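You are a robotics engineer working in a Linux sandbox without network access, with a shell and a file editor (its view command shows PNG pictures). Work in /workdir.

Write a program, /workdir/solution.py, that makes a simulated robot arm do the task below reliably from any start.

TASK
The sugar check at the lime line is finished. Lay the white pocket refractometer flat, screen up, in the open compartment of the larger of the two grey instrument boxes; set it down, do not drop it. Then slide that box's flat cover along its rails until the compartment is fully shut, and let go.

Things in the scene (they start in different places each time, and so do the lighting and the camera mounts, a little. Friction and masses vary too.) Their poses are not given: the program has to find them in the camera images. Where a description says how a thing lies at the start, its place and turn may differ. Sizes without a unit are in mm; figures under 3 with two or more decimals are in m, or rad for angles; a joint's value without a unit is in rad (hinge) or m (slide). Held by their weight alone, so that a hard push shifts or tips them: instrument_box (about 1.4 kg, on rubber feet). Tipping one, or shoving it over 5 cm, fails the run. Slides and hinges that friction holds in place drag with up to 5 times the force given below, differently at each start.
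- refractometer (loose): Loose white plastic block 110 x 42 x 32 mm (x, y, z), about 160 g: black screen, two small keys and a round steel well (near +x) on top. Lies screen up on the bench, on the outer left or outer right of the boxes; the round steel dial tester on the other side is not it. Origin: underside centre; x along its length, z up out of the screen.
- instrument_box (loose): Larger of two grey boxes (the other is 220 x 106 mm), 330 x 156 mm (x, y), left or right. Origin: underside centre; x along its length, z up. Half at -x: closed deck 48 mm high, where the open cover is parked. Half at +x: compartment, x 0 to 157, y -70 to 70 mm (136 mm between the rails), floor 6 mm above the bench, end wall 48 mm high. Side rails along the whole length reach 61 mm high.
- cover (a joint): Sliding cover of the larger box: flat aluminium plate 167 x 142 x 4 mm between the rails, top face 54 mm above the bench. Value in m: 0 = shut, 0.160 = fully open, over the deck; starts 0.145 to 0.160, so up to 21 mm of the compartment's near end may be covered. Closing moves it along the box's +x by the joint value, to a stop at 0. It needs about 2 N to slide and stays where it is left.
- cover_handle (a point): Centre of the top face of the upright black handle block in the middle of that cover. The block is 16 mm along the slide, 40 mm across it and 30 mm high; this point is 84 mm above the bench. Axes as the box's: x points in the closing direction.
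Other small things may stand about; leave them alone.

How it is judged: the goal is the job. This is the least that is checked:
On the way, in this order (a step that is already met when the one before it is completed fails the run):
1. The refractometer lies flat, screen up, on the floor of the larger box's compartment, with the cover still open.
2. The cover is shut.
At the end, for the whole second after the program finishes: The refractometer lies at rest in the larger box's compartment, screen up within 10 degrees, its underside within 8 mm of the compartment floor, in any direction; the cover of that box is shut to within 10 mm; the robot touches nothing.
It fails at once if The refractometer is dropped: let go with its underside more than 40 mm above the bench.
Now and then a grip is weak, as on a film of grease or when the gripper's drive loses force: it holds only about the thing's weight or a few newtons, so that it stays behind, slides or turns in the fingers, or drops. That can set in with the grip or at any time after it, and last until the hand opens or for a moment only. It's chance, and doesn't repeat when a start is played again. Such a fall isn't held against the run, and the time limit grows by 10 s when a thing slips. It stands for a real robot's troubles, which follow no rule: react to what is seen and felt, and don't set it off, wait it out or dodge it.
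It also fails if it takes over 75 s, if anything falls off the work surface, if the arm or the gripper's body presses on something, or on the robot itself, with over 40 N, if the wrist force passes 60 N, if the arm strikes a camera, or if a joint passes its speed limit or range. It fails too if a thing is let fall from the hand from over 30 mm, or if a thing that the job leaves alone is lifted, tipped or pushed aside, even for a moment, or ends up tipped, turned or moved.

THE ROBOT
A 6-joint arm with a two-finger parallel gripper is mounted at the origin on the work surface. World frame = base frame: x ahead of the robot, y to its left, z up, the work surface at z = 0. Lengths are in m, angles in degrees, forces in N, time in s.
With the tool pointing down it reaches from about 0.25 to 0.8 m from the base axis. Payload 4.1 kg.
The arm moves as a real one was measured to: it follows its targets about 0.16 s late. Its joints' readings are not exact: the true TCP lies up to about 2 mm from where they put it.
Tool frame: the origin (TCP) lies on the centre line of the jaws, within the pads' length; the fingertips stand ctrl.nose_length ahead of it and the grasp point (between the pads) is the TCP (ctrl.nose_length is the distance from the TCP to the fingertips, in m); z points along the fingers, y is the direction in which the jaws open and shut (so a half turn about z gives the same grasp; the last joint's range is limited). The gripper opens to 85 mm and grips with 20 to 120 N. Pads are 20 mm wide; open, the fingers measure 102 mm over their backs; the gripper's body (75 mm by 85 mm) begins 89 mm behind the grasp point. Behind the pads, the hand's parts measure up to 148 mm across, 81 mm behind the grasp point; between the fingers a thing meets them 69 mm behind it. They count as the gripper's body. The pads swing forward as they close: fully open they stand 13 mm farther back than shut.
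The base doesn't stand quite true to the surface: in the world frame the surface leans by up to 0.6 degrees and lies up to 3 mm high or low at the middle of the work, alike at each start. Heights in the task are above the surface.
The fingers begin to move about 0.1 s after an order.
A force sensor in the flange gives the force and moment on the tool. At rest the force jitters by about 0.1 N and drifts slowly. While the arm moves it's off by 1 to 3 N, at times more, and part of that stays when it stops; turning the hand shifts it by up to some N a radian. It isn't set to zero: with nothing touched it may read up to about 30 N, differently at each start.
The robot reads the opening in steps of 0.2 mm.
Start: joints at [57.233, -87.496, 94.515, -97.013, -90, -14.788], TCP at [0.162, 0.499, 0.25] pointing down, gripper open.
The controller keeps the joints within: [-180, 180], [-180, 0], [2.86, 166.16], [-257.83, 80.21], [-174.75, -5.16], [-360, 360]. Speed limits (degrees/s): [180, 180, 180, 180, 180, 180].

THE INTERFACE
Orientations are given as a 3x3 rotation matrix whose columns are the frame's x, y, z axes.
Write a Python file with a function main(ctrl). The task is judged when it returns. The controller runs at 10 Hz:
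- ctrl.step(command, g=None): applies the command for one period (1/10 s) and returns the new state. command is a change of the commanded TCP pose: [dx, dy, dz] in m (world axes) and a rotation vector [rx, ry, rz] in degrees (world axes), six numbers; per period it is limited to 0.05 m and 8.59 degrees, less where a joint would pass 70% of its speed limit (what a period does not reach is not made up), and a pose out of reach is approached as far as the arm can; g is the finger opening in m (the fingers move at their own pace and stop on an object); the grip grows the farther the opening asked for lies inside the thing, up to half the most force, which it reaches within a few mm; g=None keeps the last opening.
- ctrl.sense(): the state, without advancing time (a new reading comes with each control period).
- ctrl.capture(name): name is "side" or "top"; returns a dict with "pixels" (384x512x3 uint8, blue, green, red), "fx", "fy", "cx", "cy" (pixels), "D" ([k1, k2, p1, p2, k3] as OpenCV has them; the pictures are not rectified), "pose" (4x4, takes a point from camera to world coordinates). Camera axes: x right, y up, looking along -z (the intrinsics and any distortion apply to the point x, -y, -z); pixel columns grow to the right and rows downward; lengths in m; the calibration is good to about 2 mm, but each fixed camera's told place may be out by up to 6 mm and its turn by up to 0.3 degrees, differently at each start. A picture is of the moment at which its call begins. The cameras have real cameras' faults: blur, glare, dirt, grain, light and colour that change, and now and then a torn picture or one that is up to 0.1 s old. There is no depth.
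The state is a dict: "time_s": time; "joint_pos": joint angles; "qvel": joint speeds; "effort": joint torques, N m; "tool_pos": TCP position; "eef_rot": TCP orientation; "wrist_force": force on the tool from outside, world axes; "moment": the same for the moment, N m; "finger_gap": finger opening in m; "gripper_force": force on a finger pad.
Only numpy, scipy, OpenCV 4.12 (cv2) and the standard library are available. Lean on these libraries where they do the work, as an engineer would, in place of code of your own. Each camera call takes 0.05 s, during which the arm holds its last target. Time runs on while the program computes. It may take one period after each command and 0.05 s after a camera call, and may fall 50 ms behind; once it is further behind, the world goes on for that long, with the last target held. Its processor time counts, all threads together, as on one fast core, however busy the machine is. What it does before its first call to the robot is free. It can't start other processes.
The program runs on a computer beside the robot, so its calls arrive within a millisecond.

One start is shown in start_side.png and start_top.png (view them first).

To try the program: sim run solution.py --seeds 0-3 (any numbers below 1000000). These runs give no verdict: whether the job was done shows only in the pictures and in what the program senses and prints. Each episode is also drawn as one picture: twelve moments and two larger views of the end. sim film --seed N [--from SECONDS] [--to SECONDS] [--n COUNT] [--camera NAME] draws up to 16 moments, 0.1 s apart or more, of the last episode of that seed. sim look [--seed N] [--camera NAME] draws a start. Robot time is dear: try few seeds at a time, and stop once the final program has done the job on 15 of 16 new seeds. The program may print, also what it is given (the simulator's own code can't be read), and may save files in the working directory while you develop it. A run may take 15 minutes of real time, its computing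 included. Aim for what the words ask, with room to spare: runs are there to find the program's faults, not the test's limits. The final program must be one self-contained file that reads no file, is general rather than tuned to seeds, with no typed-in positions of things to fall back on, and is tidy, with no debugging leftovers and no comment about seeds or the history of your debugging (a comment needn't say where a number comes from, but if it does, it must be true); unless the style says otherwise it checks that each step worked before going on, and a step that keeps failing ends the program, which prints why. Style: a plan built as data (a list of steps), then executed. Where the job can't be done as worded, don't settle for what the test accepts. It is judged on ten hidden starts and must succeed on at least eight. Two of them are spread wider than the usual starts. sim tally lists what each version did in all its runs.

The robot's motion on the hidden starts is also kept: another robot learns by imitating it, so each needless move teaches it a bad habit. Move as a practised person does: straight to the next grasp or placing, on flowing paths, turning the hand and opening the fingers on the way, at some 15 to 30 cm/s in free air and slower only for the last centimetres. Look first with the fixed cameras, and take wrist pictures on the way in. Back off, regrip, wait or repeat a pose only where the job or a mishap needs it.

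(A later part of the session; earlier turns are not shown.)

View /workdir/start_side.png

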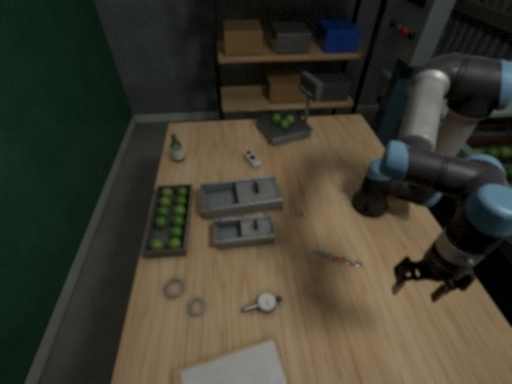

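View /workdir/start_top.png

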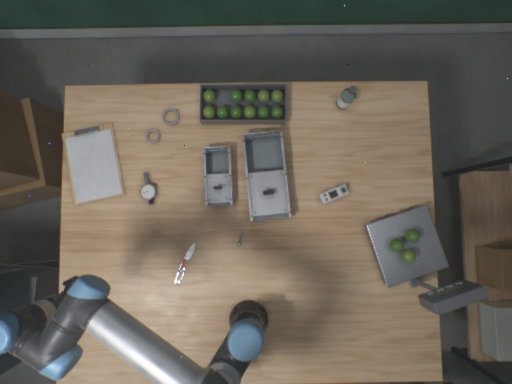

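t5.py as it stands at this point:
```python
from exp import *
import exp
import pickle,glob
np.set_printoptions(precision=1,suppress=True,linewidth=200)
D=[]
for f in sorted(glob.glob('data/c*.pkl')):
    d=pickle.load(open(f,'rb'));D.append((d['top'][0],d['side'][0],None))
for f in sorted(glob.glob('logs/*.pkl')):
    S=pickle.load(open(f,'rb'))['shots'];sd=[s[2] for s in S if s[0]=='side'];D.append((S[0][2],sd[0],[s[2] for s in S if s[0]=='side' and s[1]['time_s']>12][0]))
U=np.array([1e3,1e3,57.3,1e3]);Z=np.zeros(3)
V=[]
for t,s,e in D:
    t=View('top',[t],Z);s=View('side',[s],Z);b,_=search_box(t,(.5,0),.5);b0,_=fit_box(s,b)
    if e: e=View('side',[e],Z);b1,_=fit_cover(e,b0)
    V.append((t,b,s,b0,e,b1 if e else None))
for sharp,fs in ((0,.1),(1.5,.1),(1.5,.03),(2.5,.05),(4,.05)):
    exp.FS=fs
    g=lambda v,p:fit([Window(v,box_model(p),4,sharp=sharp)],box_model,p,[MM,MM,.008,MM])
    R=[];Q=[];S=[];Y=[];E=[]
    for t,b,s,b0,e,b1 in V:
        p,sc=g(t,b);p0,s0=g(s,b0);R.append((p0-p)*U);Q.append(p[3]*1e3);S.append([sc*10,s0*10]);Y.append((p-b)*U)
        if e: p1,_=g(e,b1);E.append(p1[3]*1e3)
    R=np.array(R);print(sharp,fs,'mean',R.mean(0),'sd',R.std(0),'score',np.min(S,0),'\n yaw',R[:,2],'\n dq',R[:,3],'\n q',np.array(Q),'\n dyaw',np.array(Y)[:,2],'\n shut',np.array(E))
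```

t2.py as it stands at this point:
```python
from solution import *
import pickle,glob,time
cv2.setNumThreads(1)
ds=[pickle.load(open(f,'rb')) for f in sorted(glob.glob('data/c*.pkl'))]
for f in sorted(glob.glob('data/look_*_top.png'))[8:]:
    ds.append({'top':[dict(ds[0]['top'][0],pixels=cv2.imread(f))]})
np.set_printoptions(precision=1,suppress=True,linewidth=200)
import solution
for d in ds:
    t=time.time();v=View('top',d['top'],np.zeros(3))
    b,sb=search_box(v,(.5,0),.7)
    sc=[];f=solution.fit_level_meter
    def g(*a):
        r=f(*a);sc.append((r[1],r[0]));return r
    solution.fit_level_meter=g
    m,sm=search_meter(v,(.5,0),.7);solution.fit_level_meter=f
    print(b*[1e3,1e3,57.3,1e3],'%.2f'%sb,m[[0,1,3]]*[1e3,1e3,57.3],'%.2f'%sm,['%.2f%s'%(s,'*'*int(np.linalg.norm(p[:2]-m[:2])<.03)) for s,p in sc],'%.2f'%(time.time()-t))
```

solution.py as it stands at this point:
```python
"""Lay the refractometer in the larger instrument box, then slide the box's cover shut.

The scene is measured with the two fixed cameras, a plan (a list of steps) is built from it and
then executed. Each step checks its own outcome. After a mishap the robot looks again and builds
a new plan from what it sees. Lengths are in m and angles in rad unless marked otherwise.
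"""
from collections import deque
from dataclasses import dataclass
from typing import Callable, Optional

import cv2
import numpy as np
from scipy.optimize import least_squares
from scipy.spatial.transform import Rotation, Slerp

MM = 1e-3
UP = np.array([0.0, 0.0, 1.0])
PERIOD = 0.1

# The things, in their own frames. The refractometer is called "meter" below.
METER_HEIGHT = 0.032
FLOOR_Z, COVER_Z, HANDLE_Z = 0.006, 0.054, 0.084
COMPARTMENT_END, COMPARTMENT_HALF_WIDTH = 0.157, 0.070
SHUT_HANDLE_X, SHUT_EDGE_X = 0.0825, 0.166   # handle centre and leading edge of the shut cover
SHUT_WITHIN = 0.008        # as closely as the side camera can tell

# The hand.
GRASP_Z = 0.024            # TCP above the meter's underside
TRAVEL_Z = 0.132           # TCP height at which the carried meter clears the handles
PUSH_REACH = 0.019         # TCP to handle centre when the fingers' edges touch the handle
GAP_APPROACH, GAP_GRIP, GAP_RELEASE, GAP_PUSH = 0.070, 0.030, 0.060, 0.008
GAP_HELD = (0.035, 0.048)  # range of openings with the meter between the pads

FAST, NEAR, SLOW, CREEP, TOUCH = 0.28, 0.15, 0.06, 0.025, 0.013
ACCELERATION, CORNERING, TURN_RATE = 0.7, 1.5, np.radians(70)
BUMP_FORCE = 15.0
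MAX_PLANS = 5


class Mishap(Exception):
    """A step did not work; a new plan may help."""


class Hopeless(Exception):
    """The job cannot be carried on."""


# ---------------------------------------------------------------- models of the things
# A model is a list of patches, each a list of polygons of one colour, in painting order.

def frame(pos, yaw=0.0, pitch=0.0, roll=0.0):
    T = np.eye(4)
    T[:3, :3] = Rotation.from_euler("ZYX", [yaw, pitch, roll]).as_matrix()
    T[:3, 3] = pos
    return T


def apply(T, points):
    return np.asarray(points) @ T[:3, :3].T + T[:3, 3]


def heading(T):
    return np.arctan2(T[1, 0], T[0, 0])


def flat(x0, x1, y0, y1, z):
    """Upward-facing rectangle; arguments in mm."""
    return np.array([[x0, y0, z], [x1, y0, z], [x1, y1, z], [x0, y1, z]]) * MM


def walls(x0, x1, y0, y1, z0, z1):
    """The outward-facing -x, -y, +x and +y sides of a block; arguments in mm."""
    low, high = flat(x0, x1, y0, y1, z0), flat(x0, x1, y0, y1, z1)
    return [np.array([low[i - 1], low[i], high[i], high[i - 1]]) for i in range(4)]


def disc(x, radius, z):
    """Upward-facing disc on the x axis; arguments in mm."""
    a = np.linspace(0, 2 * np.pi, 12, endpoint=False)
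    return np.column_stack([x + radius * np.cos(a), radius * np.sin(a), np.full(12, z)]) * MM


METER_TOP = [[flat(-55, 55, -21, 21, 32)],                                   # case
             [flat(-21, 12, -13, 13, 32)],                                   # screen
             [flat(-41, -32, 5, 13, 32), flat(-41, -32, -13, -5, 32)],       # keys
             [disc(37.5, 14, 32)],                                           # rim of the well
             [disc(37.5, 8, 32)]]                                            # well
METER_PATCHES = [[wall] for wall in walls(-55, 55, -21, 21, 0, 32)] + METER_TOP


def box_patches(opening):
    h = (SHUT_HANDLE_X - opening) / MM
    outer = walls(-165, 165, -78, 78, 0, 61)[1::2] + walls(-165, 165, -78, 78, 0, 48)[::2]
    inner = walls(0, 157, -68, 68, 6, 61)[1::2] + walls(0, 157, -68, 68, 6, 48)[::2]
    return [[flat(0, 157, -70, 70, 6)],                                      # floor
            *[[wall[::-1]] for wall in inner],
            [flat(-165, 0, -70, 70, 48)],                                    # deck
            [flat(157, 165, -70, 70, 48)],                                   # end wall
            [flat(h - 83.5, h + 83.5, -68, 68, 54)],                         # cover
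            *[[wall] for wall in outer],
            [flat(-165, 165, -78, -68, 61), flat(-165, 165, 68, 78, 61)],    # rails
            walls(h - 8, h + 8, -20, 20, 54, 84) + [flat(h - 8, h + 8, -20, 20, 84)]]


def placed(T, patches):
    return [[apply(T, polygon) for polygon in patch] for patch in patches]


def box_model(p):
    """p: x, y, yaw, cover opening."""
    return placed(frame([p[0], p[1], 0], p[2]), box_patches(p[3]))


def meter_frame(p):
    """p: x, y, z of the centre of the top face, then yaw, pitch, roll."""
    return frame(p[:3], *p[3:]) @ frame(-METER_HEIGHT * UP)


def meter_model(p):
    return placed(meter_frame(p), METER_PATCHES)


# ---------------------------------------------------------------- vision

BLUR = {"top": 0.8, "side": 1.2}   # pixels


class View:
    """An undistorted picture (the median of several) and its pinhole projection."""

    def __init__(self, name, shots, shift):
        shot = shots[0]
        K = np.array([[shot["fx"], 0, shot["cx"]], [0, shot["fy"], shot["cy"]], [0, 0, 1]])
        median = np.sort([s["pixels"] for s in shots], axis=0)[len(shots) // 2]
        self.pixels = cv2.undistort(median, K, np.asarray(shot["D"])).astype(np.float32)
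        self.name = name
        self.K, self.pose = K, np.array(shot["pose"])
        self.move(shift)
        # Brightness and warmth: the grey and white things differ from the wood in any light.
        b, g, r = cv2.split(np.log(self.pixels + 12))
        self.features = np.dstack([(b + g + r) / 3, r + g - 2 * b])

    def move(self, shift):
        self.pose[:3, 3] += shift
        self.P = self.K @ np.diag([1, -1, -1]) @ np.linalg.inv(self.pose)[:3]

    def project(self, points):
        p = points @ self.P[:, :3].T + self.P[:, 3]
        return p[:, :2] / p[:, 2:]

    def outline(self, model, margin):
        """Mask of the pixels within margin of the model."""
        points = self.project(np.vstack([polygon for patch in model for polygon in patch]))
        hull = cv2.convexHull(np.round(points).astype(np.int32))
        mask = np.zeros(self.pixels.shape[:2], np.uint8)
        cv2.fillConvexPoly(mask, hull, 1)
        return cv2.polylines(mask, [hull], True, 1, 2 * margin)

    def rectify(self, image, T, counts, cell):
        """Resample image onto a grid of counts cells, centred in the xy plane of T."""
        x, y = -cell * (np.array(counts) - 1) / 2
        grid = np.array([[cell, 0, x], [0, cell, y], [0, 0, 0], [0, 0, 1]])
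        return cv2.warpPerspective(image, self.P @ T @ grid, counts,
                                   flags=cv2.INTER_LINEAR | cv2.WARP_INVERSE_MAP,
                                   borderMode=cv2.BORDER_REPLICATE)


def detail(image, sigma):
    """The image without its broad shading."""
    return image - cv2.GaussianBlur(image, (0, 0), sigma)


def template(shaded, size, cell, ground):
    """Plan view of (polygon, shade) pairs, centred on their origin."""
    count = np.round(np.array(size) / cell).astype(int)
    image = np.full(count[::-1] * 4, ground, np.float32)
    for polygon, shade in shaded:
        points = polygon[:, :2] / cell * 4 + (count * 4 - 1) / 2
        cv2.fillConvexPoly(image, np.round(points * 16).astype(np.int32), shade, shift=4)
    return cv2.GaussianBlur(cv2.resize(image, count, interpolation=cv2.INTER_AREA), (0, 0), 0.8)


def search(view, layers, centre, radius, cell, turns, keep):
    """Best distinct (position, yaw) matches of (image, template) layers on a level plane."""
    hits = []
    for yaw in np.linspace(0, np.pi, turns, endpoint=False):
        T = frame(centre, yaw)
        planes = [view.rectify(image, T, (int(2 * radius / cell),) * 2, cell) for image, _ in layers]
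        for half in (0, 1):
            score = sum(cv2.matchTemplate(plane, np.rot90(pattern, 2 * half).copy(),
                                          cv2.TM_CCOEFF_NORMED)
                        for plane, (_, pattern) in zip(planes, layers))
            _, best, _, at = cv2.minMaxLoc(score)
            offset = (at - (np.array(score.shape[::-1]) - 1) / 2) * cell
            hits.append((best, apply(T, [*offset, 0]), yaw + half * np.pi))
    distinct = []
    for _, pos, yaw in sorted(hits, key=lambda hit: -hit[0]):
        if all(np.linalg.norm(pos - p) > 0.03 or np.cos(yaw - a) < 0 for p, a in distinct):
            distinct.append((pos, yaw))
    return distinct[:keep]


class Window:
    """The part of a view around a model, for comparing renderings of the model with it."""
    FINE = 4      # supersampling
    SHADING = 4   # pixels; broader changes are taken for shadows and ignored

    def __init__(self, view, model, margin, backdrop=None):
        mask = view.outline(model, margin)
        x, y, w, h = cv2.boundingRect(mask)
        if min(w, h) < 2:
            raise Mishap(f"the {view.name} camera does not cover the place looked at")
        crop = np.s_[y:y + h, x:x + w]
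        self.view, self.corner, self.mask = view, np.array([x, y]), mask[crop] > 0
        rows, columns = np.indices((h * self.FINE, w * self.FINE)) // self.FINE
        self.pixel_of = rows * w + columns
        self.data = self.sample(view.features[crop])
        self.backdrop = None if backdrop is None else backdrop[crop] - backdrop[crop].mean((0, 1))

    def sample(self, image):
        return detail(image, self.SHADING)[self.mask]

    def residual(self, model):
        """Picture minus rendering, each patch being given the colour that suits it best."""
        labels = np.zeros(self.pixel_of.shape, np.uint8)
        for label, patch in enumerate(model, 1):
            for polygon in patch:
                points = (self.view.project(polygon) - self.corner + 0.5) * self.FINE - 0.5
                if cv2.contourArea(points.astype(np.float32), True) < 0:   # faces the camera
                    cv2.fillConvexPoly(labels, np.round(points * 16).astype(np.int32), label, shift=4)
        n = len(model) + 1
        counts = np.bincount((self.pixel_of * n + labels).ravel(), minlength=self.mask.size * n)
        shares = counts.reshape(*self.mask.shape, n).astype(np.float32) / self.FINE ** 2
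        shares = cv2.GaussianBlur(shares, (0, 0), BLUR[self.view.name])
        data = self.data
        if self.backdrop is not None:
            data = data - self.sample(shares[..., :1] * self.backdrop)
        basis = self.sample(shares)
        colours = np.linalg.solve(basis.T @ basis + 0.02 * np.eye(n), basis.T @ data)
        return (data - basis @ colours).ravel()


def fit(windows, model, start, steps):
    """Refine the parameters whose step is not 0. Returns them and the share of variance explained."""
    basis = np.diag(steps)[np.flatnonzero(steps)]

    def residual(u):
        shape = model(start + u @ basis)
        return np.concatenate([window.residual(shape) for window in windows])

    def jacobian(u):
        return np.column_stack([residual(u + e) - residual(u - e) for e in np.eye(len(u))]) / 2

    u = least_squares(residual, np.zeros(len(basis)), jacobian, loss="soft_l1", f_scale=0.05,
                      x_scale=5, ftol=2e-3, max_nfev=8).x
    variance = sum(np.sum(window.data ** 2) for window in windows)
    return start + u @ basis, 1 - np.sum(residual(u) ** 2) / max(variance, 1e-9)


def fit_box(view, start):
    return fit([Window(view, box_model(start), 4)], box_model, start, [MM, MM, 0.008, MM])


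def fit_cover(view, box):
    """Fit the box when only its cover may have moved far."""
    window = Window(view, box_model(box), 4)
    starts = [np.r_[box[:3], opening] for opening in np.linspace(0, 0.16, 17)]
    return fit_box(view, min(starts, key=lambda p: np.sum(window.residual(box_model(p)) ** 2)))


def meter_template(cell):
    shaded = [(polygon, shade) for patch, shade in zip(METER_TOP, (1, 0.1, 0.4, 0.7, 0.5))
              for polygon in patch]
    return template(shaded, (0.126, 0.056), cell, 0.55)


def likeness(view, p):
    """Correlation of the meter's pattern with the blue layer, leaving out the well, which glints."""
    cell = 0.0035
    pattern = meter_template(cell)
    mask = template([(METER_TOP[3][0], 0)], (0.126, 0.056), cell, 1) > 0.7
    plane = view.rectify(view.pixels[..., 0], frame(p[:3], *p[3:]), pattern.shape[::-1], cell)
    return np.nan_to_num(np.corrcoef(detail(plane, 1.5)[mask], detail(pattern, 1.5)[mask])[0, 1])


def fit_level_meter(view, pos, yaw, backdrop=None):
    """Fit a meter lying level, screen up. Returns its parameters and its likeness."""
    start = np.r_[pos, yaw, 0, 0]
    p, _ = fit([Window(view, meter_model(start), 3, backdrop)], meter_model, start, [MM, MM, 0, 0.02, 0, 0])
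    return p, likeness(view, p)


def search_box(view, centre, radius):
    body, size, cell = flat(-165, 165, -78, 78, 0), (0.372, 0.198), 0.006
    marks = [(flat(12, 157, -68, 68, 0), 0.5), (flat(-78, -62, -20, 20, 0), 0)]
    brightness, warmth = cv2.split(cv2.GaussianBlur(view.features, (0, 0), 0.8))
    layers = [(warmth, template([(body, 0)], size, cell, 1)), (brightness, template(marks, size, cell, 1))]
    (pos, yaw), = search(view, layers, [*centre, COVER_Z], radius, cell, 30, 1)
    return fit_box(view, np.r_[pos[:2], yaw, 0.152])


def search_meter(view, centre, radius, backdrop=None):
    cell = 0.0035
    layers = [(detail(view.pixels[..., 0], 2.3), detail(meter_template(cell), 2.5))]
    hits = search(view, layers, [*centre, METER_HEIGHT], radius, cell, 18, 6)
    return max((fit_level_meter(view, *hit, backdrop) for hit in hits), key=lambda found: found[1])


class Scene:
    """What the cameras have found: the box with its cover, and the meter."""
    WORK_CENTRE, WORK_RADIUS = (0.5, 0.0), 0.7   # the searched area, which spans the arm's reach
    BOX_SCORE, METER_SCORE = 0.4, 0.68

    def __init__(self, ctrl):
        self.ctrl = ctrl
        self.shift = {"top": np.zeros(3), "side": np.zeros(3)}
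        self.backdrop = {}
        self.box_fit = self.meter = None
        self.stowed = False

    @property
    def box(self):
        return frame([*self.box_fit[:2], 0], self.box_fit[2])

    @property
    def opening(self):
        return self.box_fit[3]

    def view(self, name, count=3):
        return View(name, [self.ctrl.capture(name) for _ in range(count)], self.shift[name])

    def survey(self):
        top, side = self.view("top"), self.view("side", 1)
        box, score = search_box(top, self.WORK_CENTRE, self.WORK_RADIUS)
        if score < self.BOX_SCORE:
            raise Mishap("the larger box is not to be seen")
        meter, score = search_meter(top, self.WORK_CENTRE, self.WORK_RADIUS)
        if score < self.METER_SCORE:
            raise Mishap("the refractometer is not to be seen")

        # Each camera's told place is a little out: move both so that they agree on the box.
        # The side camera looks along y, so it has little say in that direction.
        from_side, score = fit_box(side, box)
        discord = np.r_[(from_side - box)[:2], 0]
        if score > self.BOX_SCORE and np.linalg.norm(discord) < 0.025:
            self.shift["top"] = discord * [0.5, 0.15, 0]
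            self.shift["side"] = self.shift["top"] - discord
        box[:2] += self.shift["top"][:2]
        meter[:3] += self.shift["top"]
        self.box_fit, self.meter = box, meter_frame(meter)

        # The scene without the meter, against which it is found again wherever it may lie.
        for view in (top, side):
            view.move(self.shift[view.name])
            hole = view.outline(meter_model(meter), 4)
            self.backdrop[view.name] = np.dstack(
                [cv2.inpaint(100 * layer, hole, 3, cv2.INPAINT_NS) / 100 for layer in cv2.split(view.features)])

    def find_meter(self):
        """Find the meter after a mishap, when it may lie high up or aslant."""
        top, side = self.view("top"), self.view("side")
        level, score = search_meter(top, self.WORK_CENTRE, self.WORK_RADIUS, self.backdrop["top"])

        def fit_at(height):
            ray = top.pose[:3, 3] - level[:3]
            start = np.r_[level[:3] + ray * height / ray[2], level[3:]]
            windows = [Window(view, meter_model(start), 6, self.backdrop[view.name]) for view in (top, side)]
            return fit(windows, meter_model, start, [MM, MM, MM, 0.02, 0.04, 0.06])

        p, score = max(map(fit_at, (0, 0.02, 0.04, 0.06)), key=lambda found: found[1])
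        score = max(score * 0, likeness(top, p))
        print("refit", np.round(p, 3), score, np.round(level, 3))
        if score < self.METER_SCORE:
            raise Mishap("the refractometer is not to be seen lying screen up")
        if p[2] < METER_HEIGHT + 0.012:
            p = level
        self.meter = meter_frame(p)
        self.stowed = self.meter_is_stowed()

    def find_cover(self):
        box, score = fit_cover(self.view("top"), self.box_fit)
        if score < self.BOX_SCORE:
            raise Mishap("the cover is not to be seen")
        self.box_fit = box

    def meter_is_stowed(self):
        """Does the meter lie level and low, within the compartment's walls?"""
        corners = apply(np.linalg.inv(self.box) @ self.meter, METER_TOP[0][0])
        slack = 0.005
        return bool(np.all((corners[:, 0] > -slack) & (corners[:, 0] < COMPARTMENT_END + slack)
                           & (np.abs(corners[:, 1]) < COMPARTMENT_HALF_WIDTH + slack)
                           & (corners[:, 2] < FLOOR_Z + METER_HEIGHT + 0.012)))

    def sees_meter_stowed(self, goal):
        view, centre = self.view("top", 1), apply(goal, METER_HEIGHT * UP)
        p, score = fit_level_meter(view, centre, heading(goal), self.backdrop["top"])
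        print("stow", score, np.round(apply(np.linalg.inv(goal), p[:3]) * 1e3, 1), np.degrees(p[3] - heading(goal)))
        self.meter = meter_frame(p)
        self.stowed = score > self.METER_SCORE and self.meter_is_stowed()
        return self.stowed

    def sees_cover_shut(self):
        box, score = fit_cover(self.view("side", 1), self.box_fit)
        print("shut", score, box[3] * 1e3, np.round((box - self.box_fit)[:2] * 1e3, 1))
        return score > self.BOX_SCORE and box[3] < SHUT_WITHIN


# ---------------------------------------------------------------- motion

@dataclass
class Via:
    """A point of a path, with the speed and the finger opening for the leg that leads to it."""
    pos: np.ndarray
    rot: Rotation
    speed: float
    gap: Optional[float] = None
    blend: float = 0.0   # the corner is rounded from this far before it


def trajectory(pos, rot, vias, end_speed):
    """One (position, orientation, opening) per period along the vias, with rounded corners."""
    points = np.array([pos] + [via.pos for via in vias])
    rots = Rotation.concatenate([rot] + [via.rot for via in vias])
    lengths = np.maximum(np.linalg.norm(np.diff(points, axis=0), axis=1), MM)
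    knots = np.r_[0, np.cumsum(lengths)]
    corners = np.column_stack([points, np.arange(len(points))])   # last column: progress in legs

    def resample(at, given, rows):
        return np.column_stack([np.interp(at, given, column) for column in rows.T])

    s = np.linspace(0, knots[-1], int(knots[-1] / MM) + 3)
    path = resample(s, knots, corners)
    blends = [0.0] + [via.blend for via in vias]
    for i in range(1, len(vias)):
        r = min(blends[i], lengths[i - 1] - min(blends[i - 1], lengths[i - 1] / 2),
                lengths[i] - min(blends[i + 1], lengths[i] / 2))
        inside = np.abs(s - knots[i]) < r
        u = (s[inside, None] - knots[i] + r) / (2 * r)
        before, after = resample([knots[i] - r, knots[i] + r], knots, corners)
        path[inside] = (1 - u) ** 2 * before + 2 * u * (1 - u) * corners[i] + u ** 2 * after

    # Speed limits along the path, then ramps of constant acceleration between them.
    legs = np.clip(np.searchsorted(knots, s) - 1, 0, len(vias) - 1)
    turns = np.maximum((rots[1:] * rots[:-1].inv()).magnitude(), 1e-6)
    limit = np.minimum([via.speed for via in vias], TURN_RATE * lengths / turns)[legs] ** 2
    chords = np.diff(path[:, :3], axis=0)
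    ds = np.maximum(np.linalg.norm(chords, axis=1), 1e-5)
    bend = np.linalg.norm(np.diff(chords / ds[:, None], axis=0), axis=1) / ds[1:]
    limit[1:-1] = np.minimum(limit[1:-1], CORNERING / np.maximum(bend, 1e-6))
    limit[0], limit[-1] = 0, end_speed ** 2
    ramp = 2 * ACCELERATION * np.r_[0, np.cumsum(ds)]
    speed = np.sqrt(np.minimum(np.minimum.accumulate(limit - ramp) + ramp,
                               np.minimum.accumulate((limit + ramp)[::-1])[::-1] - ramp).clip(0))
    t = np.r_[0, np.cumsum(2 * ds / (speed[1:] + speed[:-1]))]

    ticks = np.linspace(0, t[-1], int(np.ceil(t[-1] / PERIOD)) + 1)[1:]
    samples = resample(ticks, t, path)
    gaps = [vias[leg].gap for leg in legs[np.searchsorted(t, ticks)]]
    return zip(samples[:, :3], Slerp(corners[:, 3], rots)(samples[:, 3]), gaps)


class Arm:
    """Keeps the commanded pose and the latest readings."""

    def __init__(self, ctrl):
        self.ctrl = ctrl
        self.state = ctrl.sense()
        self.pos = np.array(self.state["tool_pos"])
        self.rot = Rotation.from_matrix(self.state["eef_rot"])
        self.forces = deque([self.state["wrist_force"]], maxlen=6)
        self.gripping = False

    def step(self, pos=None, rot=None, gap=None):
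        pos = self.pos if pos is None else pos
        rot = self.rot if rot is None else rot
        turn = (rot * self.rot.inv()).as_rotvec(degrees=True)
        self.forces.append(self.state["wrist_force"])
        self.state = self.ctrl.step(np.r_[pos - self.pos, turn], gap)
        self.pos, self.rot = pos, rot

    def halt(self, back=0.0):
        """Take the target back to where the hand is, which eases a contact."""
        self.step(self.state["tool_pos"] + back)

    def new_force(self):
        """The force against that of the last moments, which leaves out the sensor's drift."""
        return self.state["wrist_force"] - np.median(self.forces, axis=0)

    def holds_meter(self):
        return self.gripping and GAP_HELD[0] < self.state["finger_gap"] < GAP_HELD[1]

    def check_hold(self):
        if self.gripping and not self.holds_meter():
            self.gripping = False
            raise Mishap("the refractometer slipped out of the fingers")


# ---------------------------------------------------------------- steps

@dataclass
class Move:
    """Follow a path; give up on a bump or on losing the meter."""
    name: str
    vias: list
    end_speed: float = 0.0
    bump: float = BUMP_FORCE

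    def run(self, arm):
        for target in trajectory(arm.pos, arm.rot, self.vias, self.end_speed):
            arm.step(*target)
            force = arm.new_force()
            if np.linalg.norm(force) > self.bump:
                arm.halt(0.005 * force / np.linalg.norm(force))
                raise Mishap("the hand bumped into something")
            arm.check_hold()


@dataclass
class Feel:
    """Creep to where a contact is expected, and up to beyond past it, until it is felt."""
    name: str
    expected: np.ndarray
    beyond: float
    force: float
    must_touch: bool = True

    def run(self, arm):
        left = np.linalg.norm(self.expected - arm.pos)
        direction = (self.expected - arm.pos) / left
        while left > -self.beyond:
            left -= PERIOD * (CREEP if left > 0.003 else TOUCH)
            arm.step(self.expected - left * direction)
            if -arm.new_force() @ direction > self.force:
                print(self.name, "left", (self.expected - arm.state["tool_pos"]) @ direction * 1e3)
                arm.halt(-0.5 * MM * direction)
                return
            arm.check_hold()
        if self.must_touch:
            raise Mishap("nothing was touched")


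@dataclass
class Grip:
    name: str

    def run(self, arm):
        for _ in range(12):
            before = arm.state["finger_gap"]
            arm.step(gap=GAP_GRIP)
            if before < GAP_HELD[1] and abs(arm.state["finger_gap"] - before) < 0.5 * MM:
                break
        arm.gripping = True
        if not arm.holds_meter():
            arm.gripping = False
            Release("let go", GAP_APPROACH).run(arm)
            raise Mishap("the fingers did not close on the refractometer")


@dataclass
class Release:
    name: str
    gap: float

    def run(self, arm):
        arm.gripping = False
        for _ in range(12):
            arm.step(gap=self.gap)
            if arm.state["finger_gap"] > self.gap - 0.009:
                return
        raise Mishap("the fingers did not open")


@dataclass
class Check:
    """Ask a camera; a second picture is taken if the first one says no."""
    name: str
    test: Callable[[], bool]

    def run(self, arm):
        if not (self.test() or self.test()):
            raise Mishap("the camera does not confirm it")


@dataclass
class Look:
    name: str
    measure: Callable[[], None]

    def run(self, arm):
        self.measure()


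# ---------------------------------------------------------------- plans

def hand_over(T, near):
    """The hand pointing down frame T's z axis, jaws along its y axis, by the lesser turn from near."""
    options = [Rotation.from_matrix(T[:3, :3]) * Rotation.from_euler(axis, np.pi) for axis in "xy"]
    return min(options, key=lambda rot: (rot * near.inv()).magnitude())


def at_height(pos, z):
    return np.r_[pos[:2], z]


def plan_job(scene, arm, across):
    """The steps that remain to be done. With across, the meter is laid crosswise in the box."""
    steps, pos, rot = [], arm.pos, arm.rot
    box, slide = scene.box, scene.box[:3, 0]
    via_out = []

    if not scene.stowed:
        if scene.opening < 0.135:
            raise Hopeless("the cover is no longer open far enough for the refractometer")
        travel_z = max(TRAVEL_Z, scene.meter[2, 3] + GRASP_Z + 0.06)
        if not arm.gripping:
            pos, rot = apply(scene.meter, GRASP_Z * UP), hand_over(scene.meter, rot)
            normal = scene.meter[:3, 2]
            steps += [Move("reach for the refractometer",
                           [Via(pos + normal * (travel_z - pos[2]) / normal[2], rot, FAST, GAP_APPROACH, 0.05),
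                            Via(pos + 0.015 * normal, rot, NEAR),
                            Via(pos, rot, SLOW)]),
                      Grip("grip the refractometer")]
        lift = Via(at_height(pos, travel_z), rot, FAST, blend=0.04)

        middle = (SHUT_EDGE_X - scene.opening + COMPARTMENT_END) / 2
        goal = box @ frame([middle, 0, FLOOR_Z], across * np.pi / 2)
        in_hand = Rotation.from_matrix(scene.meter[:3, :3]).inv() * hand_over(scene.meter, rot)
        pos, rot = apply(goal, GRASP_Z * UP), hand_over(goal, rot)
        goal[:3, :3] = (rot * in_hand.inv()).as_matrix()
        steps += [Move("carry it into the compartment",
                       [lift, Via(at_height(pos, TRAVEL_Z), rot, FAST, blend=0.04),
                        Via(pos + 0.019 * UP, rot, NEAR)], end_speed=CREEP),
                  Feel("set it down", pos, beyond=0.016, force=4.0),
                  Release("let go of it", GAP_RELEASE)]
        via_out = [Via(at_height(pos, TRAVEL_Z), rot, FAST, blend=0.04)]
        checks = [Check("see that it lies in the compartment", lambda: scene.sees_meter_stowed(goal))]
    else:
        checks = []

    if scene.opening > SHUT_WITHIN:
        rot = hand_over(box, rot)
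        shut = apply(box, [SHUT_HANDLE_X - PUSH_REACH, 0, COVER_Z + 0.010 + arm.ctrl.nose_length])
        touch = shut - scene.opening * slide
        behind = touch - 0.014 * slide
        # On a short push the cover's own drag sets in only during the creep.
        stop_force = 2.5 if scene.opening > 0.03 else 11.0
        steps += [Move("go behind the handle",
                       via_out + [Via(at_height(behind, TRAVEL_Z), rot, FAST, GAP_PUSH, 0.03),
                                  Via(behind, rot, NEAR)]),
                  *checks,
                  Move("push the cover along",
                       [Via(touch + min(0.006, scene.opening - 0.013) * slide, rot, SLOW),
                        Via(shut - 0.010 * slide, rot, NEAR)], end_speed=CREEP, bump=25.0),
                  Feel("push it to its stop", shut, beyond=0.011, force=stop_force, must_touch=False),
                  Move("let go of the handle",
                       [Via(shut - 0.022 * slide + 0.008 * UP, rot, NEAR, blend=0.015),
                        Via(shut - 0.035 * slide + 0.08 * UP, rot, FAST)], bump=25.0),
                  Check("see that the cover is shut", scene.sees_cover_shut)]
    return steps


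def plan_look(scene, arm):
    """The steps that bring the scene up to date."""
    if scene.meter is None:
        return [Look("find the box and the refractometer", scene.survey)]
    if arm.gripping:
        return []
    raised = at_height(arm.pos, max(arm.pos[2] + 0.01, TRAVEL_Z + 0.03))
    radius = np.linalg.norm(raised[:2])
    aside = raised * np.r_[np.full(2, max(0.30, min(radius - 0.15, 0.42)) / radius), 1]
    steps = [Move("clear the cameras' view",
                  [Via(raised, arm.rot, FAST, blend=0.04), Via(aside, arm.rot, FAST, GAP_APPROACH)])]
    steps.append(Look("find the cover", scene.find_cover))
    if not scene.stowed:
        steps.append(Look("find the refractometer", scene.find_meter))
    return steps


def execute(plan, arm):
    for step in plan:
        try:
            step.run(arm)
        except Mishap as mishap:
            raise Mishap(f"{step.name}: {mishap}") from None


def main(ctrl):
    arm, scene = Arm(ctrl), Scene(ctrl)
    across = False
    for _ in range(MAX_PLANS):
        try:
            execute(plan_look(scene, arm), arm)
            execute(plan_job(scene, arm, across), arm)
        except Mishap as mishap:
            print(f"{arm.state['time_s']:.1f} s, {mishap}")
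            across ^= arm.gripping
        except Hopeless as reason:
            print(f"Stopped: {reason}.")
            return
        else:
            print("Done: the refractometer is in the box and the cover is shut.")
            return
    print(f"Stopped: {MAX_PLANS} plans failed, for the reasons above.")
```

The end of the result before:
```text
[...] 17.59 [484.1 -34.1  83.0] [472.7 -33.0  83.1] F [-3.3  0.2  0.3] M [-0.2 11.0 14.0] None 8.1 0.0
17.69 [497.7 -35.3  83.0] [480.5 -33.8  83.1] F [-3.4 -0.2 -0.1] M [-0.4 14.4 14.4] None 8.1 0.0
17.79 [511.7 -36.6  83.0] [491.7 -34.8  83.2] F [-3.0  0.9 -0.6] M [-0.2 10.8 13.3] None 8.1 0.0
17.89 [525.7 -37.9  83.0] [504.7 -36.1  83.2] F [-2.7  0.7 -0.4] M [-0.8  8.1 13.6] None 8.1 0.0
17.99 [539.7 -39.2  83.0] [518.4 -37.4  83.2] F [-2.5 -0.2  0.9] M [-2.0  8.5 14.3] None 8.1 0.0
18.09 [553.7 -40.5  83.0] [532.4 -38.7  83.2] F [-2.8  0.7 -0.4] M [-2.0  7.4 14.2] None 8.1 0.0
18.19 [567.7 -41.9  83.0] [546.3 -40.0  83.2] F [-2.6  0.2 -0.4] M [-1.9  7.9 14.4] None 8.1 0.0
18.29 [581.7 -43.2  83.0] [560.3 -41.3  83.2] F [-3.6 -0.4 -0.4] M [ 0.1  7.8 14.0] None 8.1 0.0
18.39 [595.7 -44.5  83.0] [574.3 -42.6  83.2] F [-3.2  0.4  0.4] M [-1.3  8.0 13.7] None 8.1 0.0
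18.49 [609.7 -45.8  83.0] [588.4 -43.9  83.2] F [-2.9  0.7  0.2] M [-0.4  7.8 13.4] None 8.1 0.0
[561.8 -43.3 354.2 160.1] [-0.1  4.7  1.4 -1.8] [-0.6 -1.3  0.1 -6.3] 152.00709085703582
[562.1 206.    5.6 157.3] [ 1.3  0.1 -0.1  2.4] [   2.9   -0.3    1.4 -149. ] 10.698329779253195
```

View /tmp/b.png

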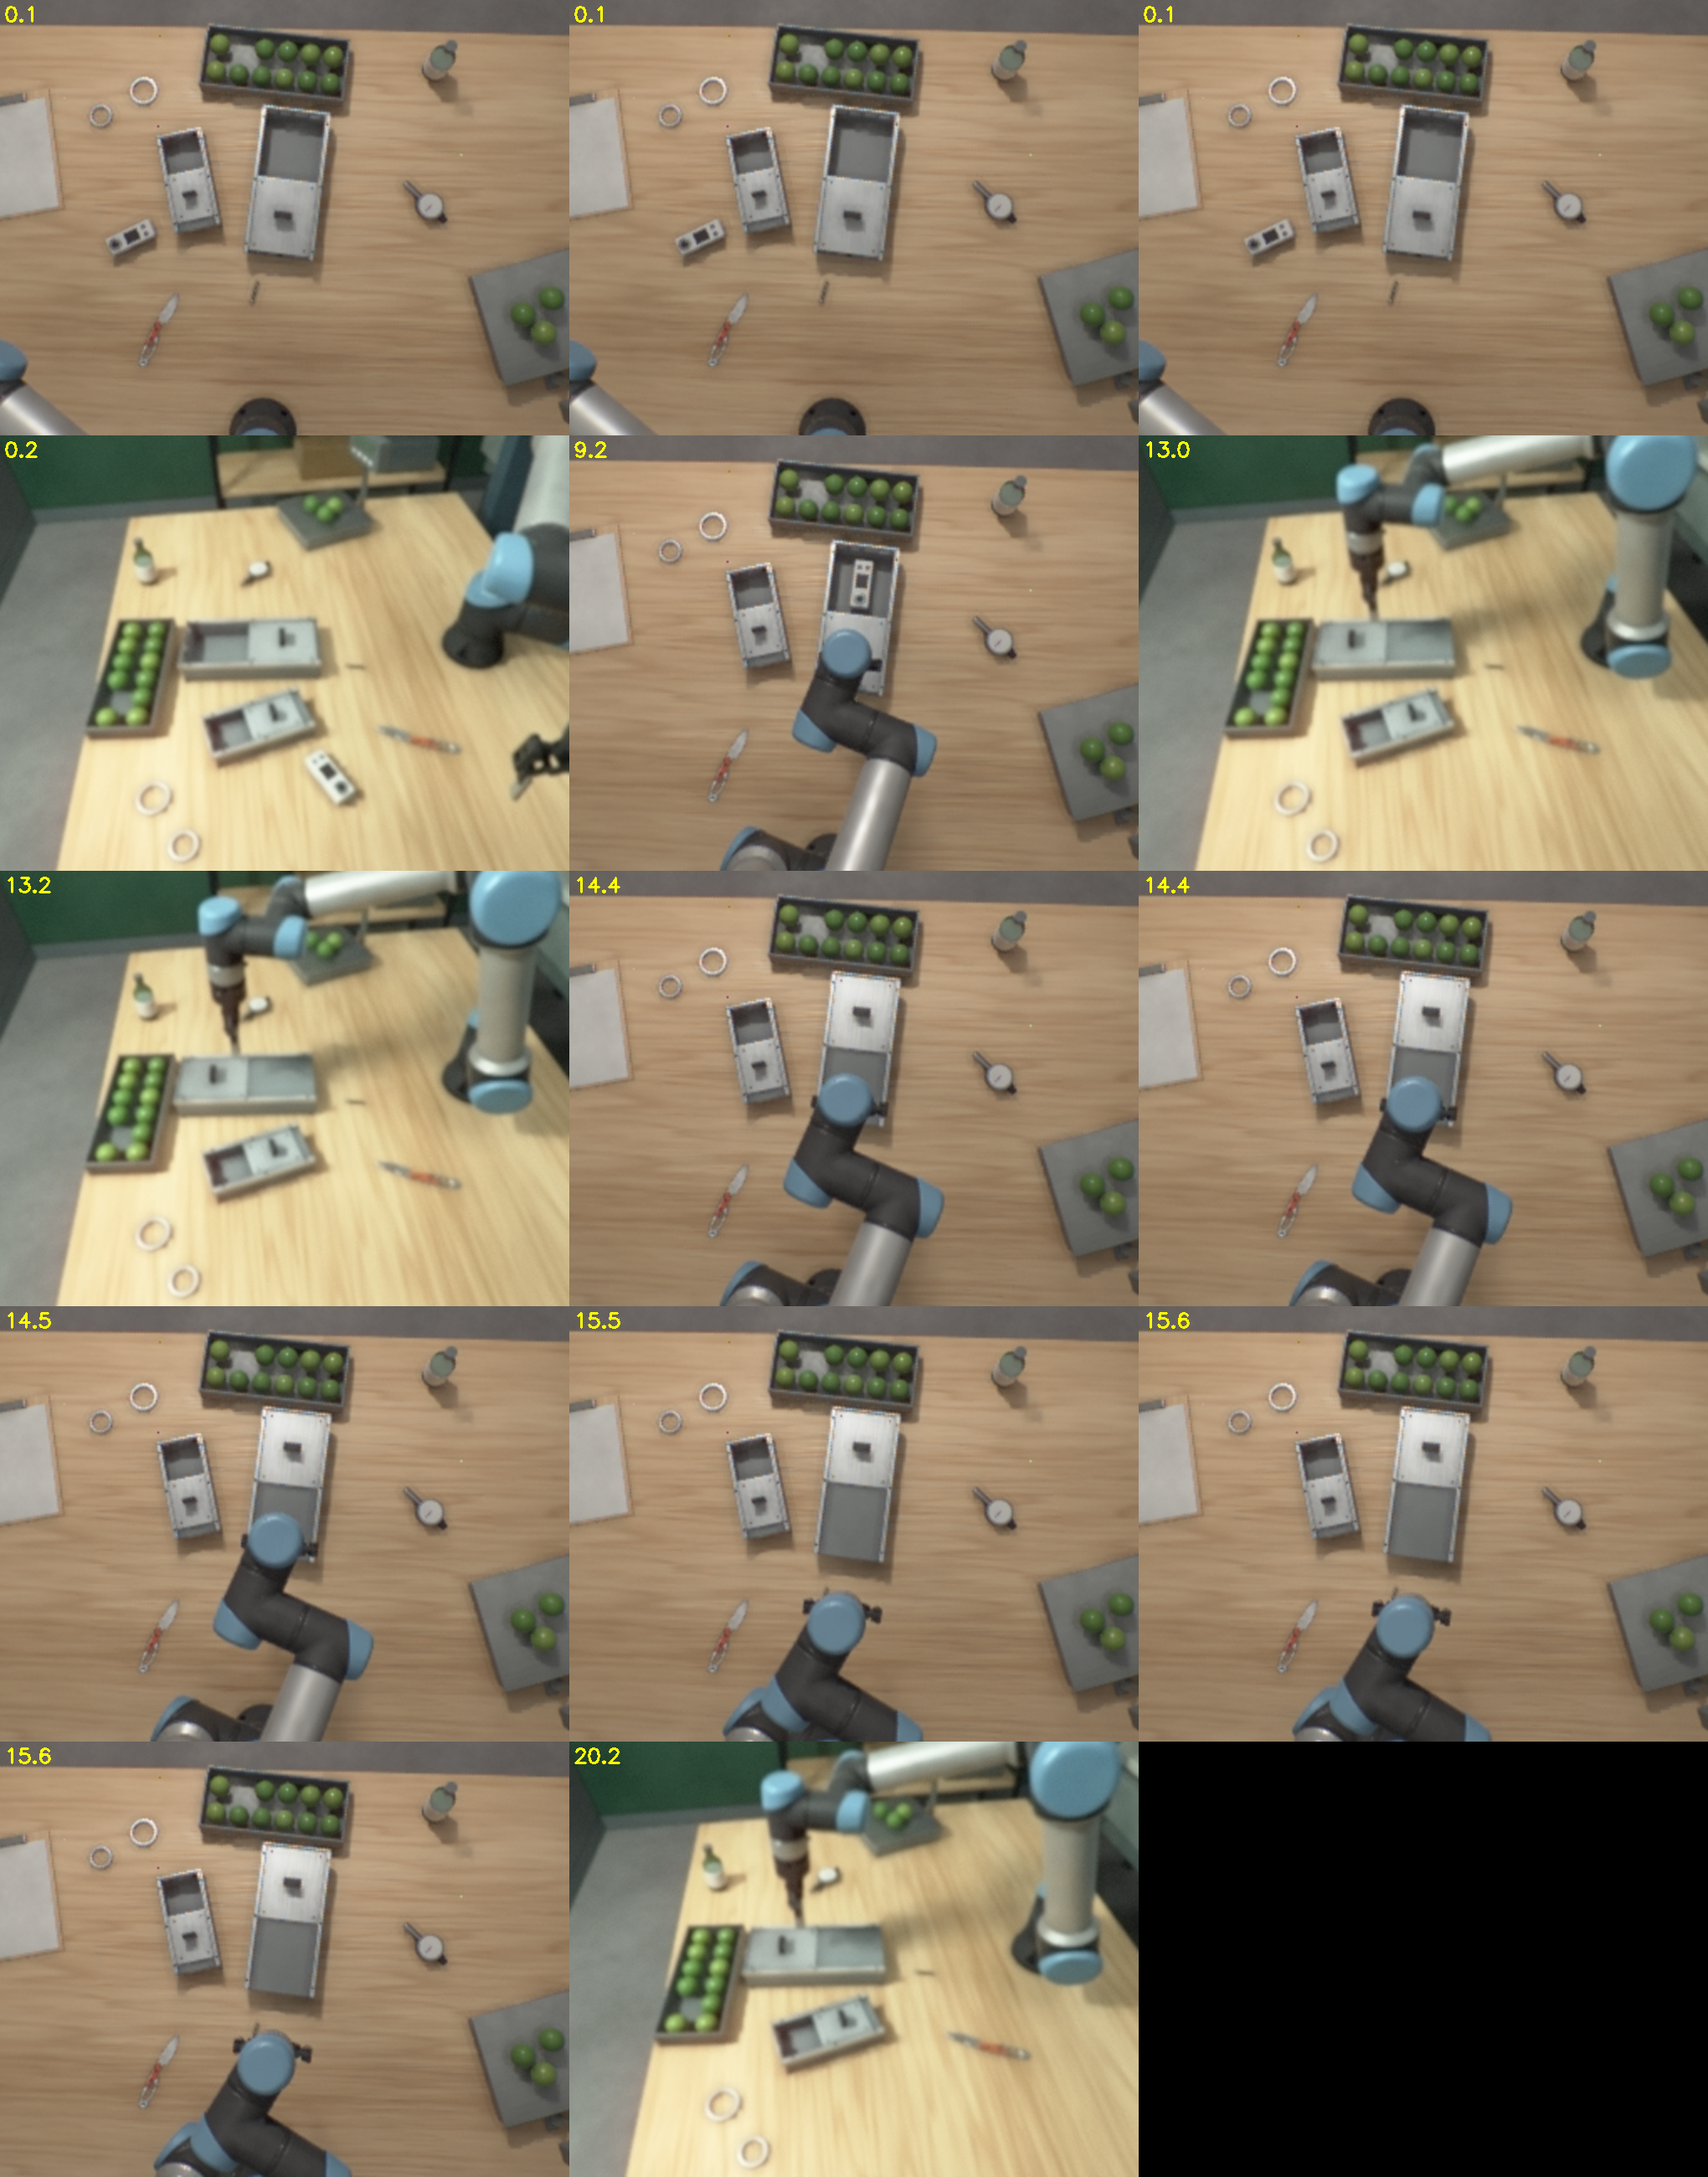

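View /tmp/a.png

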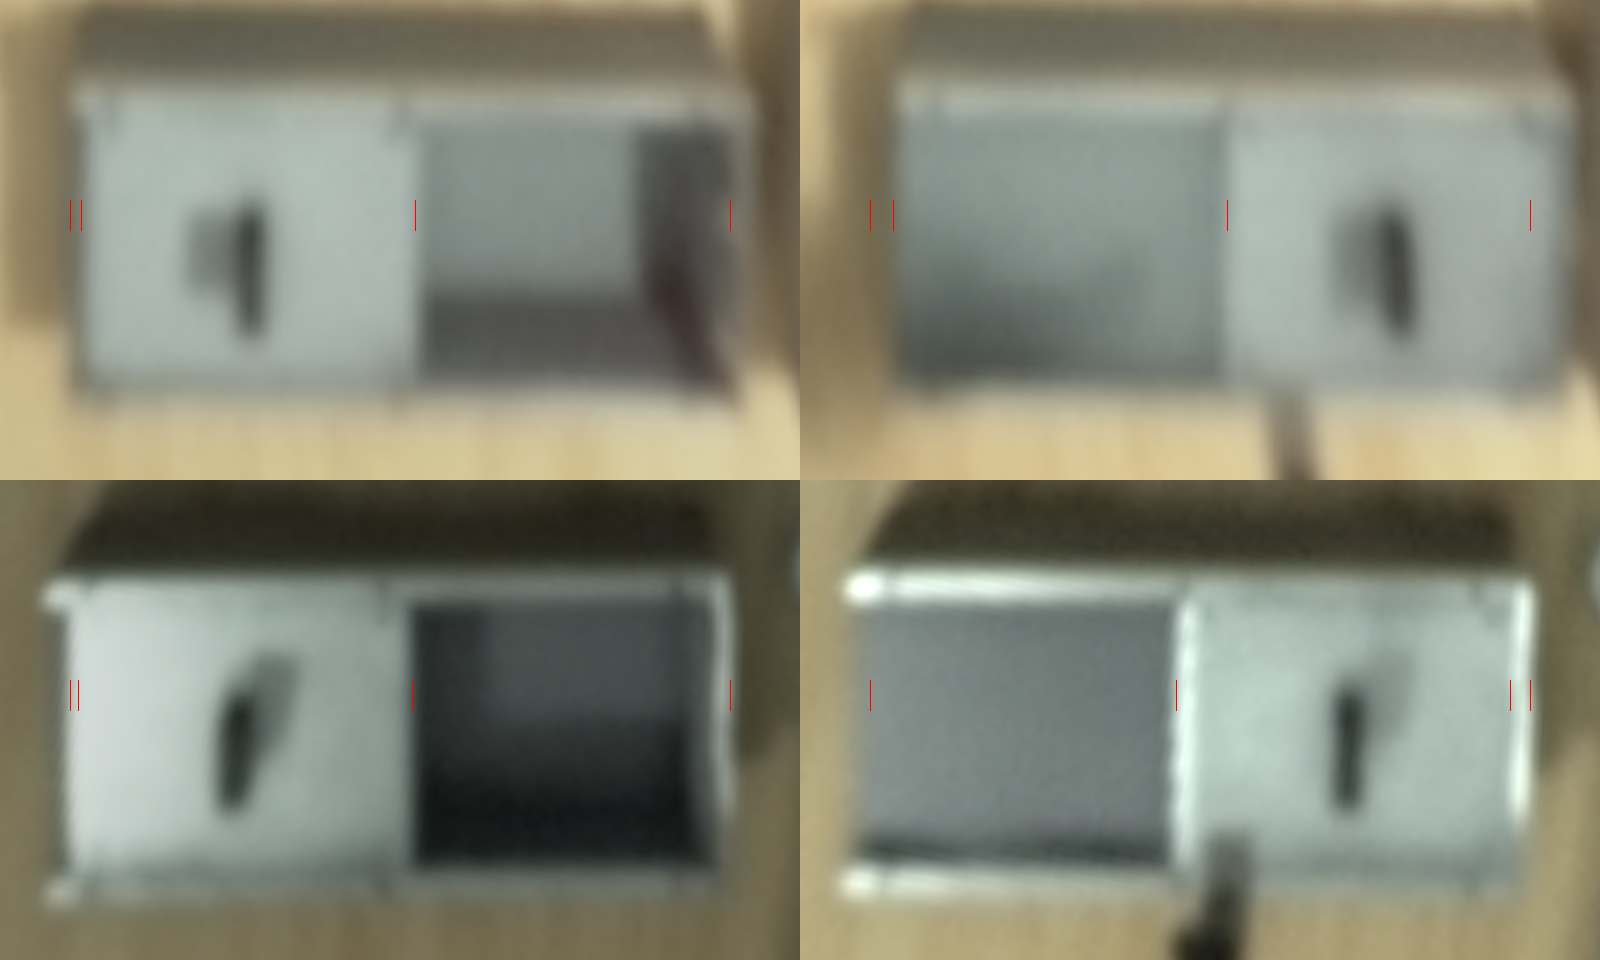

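```bash
cd /workdir; python3 - <<'E'
s=open('solution.py').read()
a=s.index('        colours = np.linalg.solve'); b=s.index('def fit(')
s=s[:a]+'''        alike = np.zeros((n, n))
        alike[1:, 1:] = np.eye(n - 1) - 1 / (n - 1)
        out = []
        for layer, weight, w in zip(data.T, LAM, (1, WW)):
            colours = np.linalg.solve(basis.T @ basis + weight * alike + 0.01 * np.eye(n), basis.T @ layer)
            out += [w * (layer - basis @ colours), w * np.sqrt(weight) * alike @ colours]
        return np.concatenate(out)


'''+s[b:]
s=s.replace('BLUR = {','LAM=(0,0);WW=1\nBLUR = {')
open('exp.py','w').write(s)
E
cat > t5.py <<'E'
from exp import *
import exp
import pickle,glob
np.set_printoptions(precision=0,suppress=True,linewidth=200)
D=[]
for f in sorted(glob.glob('data/c*.pkl'))[2:]:
    d=pickle.load(open(f,'rb'));D.append((d['top'][0],d['side'][0],None,None))
for f in sorted(glob.glob('logs/*.pkl')):
    S=pickle.load(open(f,'rb'))['shots'];sd=[s[2] for s in S if s[0]=='side']
    te=[s[2] for s in S if s[0]=='top' and s[1]['time_s']>15.4 and s[1]['tool_pos'][0]<.33]
    D.append((S[0][2],sd[0],[s[2] for s in S if s[0]=='side' and s[1]['time_s']>11][0],te[0] if te else None))
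U=np.array([1e3,1e3,57.3,1e3]);Z=np.zeros(3)
V=[]
for t,s,e,te in D:
    t=View('top',[t],Z);s=View('side',[s],Z);b,_=search_box(t,(.5,0),.5)
    V.append((t,b,s,e and View('side',[e],Z),te and View('top',[te],Z)))
LV=[View('top',[dict(D[0][0],pixels=cv2.imread(f))],Z) for f in sorted(glob.glob('data/look_*_top.png'))[8:]]
LV=[(v,search_box(v,(.5,0),.5)[0]) for v in LV]
for sh,lam,ww in ((4,(0,0),1),(4,(0,50),1),(4,(1,50),1),(4,(0,50),2),(4,(3,50),2),(8,(1,50),2),(4,(3,50),4),(8,(3,50),4)):
    exp.LAM=lam;exp.WW=ww;Window.SHADING=sh
    R=[];Q=[];E=[];TE=[]
    for t,b,s,e,te in V:
        p,sc=fit_box(t,b);p0,s0=fit_box(s,p);R.append((p0-p)*U);Q.append(p[3]*1e3)
        if e: E.append(fit_box(e,np.r_[p0[0]+p[3]-p0[3],p0[1:3],0])[0][3]*1e3)
        if te: TE.append(fit_box(te,np.r_[p[:3],0])[0][3]*1e3)
    Q+=[fit_box(v,b)[0][3]*1e3 for v,b in LV]
    R=np.array(R);print(sh,lam,ww,'mean',R.mean(0).round(1).tolist(),'sd',R.std(0).round(1).tolist(),'\n dq',R[:,3],'\n q',np.array(Q),'\n shut',np.array(E),np.array(TE))
E
OMP_NUM_THREADS=1 python3 t5.py
```

```text
4 (0, 0) 1 mean [0.5, 3.5, 0.3, -0.9] sd [3.8, 5.6, 0.5, 2.0] 
 dq [-3. -1. -3. -3. -3. -1.  3. -2.  2. -2. -0. -2. -1.  2. -3.  1.  2. -3.  0.] 
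 q [148. 148. 160. 156. 152. 154. 151. 153. 158. 159. 158. 163. 150. 158. 157. 153. 158. 162. 155. 153. 151. 157. 157. 157. 160. 149. 163. 158. 153. 157. 149. 153. 153. 154. 150.] 
 shut [-4.  0. -2. -4. -1. -1. -1.  3. -0.  0. -2.] [-3. -2. -2.]
4 (0, 50) 1 mean [0.4, 3.4, 0.4, -1.0] sd [3.7, 5.6, 0.5, 1.8] 
 dq [-3. -0. -3. -4. -3. -1.  2. -2.  2. -1. -0. -3. -1.  1. -1. -1.  1. -4.  1.] 
 q [148. 148. 159. 156. 152. 154. 151. 153. 158. 157. 158. 162. 149. 158. 155. 153. 158. 162. 154. 153. 151. 157. 157. 157. 160. 149. 163. 158. 153. 157. 149. 152. 153. 154. 150.] 
 shut [-1. -1. -2. -4. -0. -1. -1.  2.  0.  1. -1.] [-2. -1. -2.]
4 (1, 50) 1 mean [0.4, 3.5, 0.3, -1.1] sd [3.7, 5.6, 0.5, 1.5] 
 dq [-3.  0. -3. -3. -3. -1.  2. -2.  1. -0. -1. -2. -1.  1. -1. -1. -0. -3.  1.] 
 q [148. 148. 159. 156. 152. 154. 152. 153. 157. 156. 158. 170. 149. 158. 155. 153. 157. 162. 154. 153. 151. 157. 157. 157. 160. 149. 162. 157. 153. 157. 149. 152. 153. 154. 150.] 
 shut [-6. -0. -3. -4. -0. -2. -1.  2.  1.  1. -1.] [-2. -1. -1.]
4 (0, 50) 2 mean [0.6, 1.8, 0.4, -0.5] sd [3.4, 5.4, 0.5, 1.6] 
 dq [-2.  1. -2. -4. -3. -1.  3. -2.  2.  1. -0. -1.  0.  0. -0. -1.  1. -2.  1.] 
 q [148. 148. 159. 156. 152. 154. 152. 153. 157. 156. 158. 162. 149. 158. 155. 153. 158. 162. 154. 151. 149. 158. 156. 157. 161. 149. 163. 158. 153. 156. 149. 151. 153. 154. 150.] 
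 shut [-4. -2. -2. -4. -5. -3. -2.  2. -0. -1. -3.] [-2. -3. -5.]
4 (3, 50) 2 mean [0.6, 1.8, 0.4, -0.7] sd [3.5, 5.4, 0.5, 1.7] 
 dq [-3.  1. -2. -3. -4. -1.  3. -2.  1.  2. -1. -3. -0.  0. -0. -1. -1. -1.  0.] 
 q [148. 148. 158. 156. 152. 154. 152. 153. 157. 156. 158. 162. 149. 158. 155. 153. 158. 162. 154. 151. 149. 158. 157. 157. 160. 149. 162. 157. 153. 156. 149. 150. 152. 154. 150.] 
 shut [-9. -1. -3. -5. -2. -3. -2.  2. -1. -1. -3.] [-2. -4. -5.]
8 (1, 50) 2 mean [0.6, 2.0, 0.5, -0.8] sd [3.6, 5.5, 0.6, 1.5] 
 dq [-1. -0. -2. -4. -3. -1.  2. -3.  0.  2. -0. -3. -0. -0. -1. -1. -1. -0.  1.] 
 q [149. 149. 159. 156. 151. 154. 152. 153. 158. 157. 159. 163. 150. 159. 156. 153. 158. 162. 155. 151. 150. 157. 156. 158. 161. 149. 162. 158. 153. 157. 149. 150. 152. 155. 150.] 
 shut [-7. -2. -2. -5. -3. -1. -2.  3.  0.  0. -2.] [-2. -3. -4.]
4 (3, 50) 4 mean [0.7, 0.2, 0.4, -0.4] sd [3.3, 5.6, 0.5, 1.6] 
 dq [-1.  1. -1. -4. -0. -1.  3. -2.  2.  3.  0. -2. -0. -0. -2. -0. -0. -1.  0.] 
 q [148. 148. 158. 156. 151. 154. 153. 153. 157. 156. 158. 162. 149. 158. 156. 152. 158. 162. 154. 150. 149. 158. 156. 158. 160. 149. 162. 157. 153. 156. 149. 150. 152. 155. 150.] 
 shut [-10.  -2.  -2.  -7.  -7.  -4.  -5.   2.  -1.  -2.  -3.] [-3. -4. -5.]
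8 (3, 50) 4 mean [0.7, 0.4, 0.5, -0.5] sd [3.4, 5.8, 0.6, 1.5] 
 dq [-0. -0. -2. -3. -1. -1.  3. -3.  1.  2.  1. -2. -0.  0. -1. -1. -1.  0.  0.] 
 q [149. 149. 158. 156. 152. 155. 153. 153. 157. 157. 158. 162. 150. 159. 156. 153. 158. 162. 155. 150. 150. 158. 155. 158. 161. 149. 161. 157. 153. 157. 149. 150. 152. 155. 150.] 
 shut [-9. -3. -2. -7. -6. -4. -4.  3.  0. -1. -3.] [-6. -4. -5.]
```

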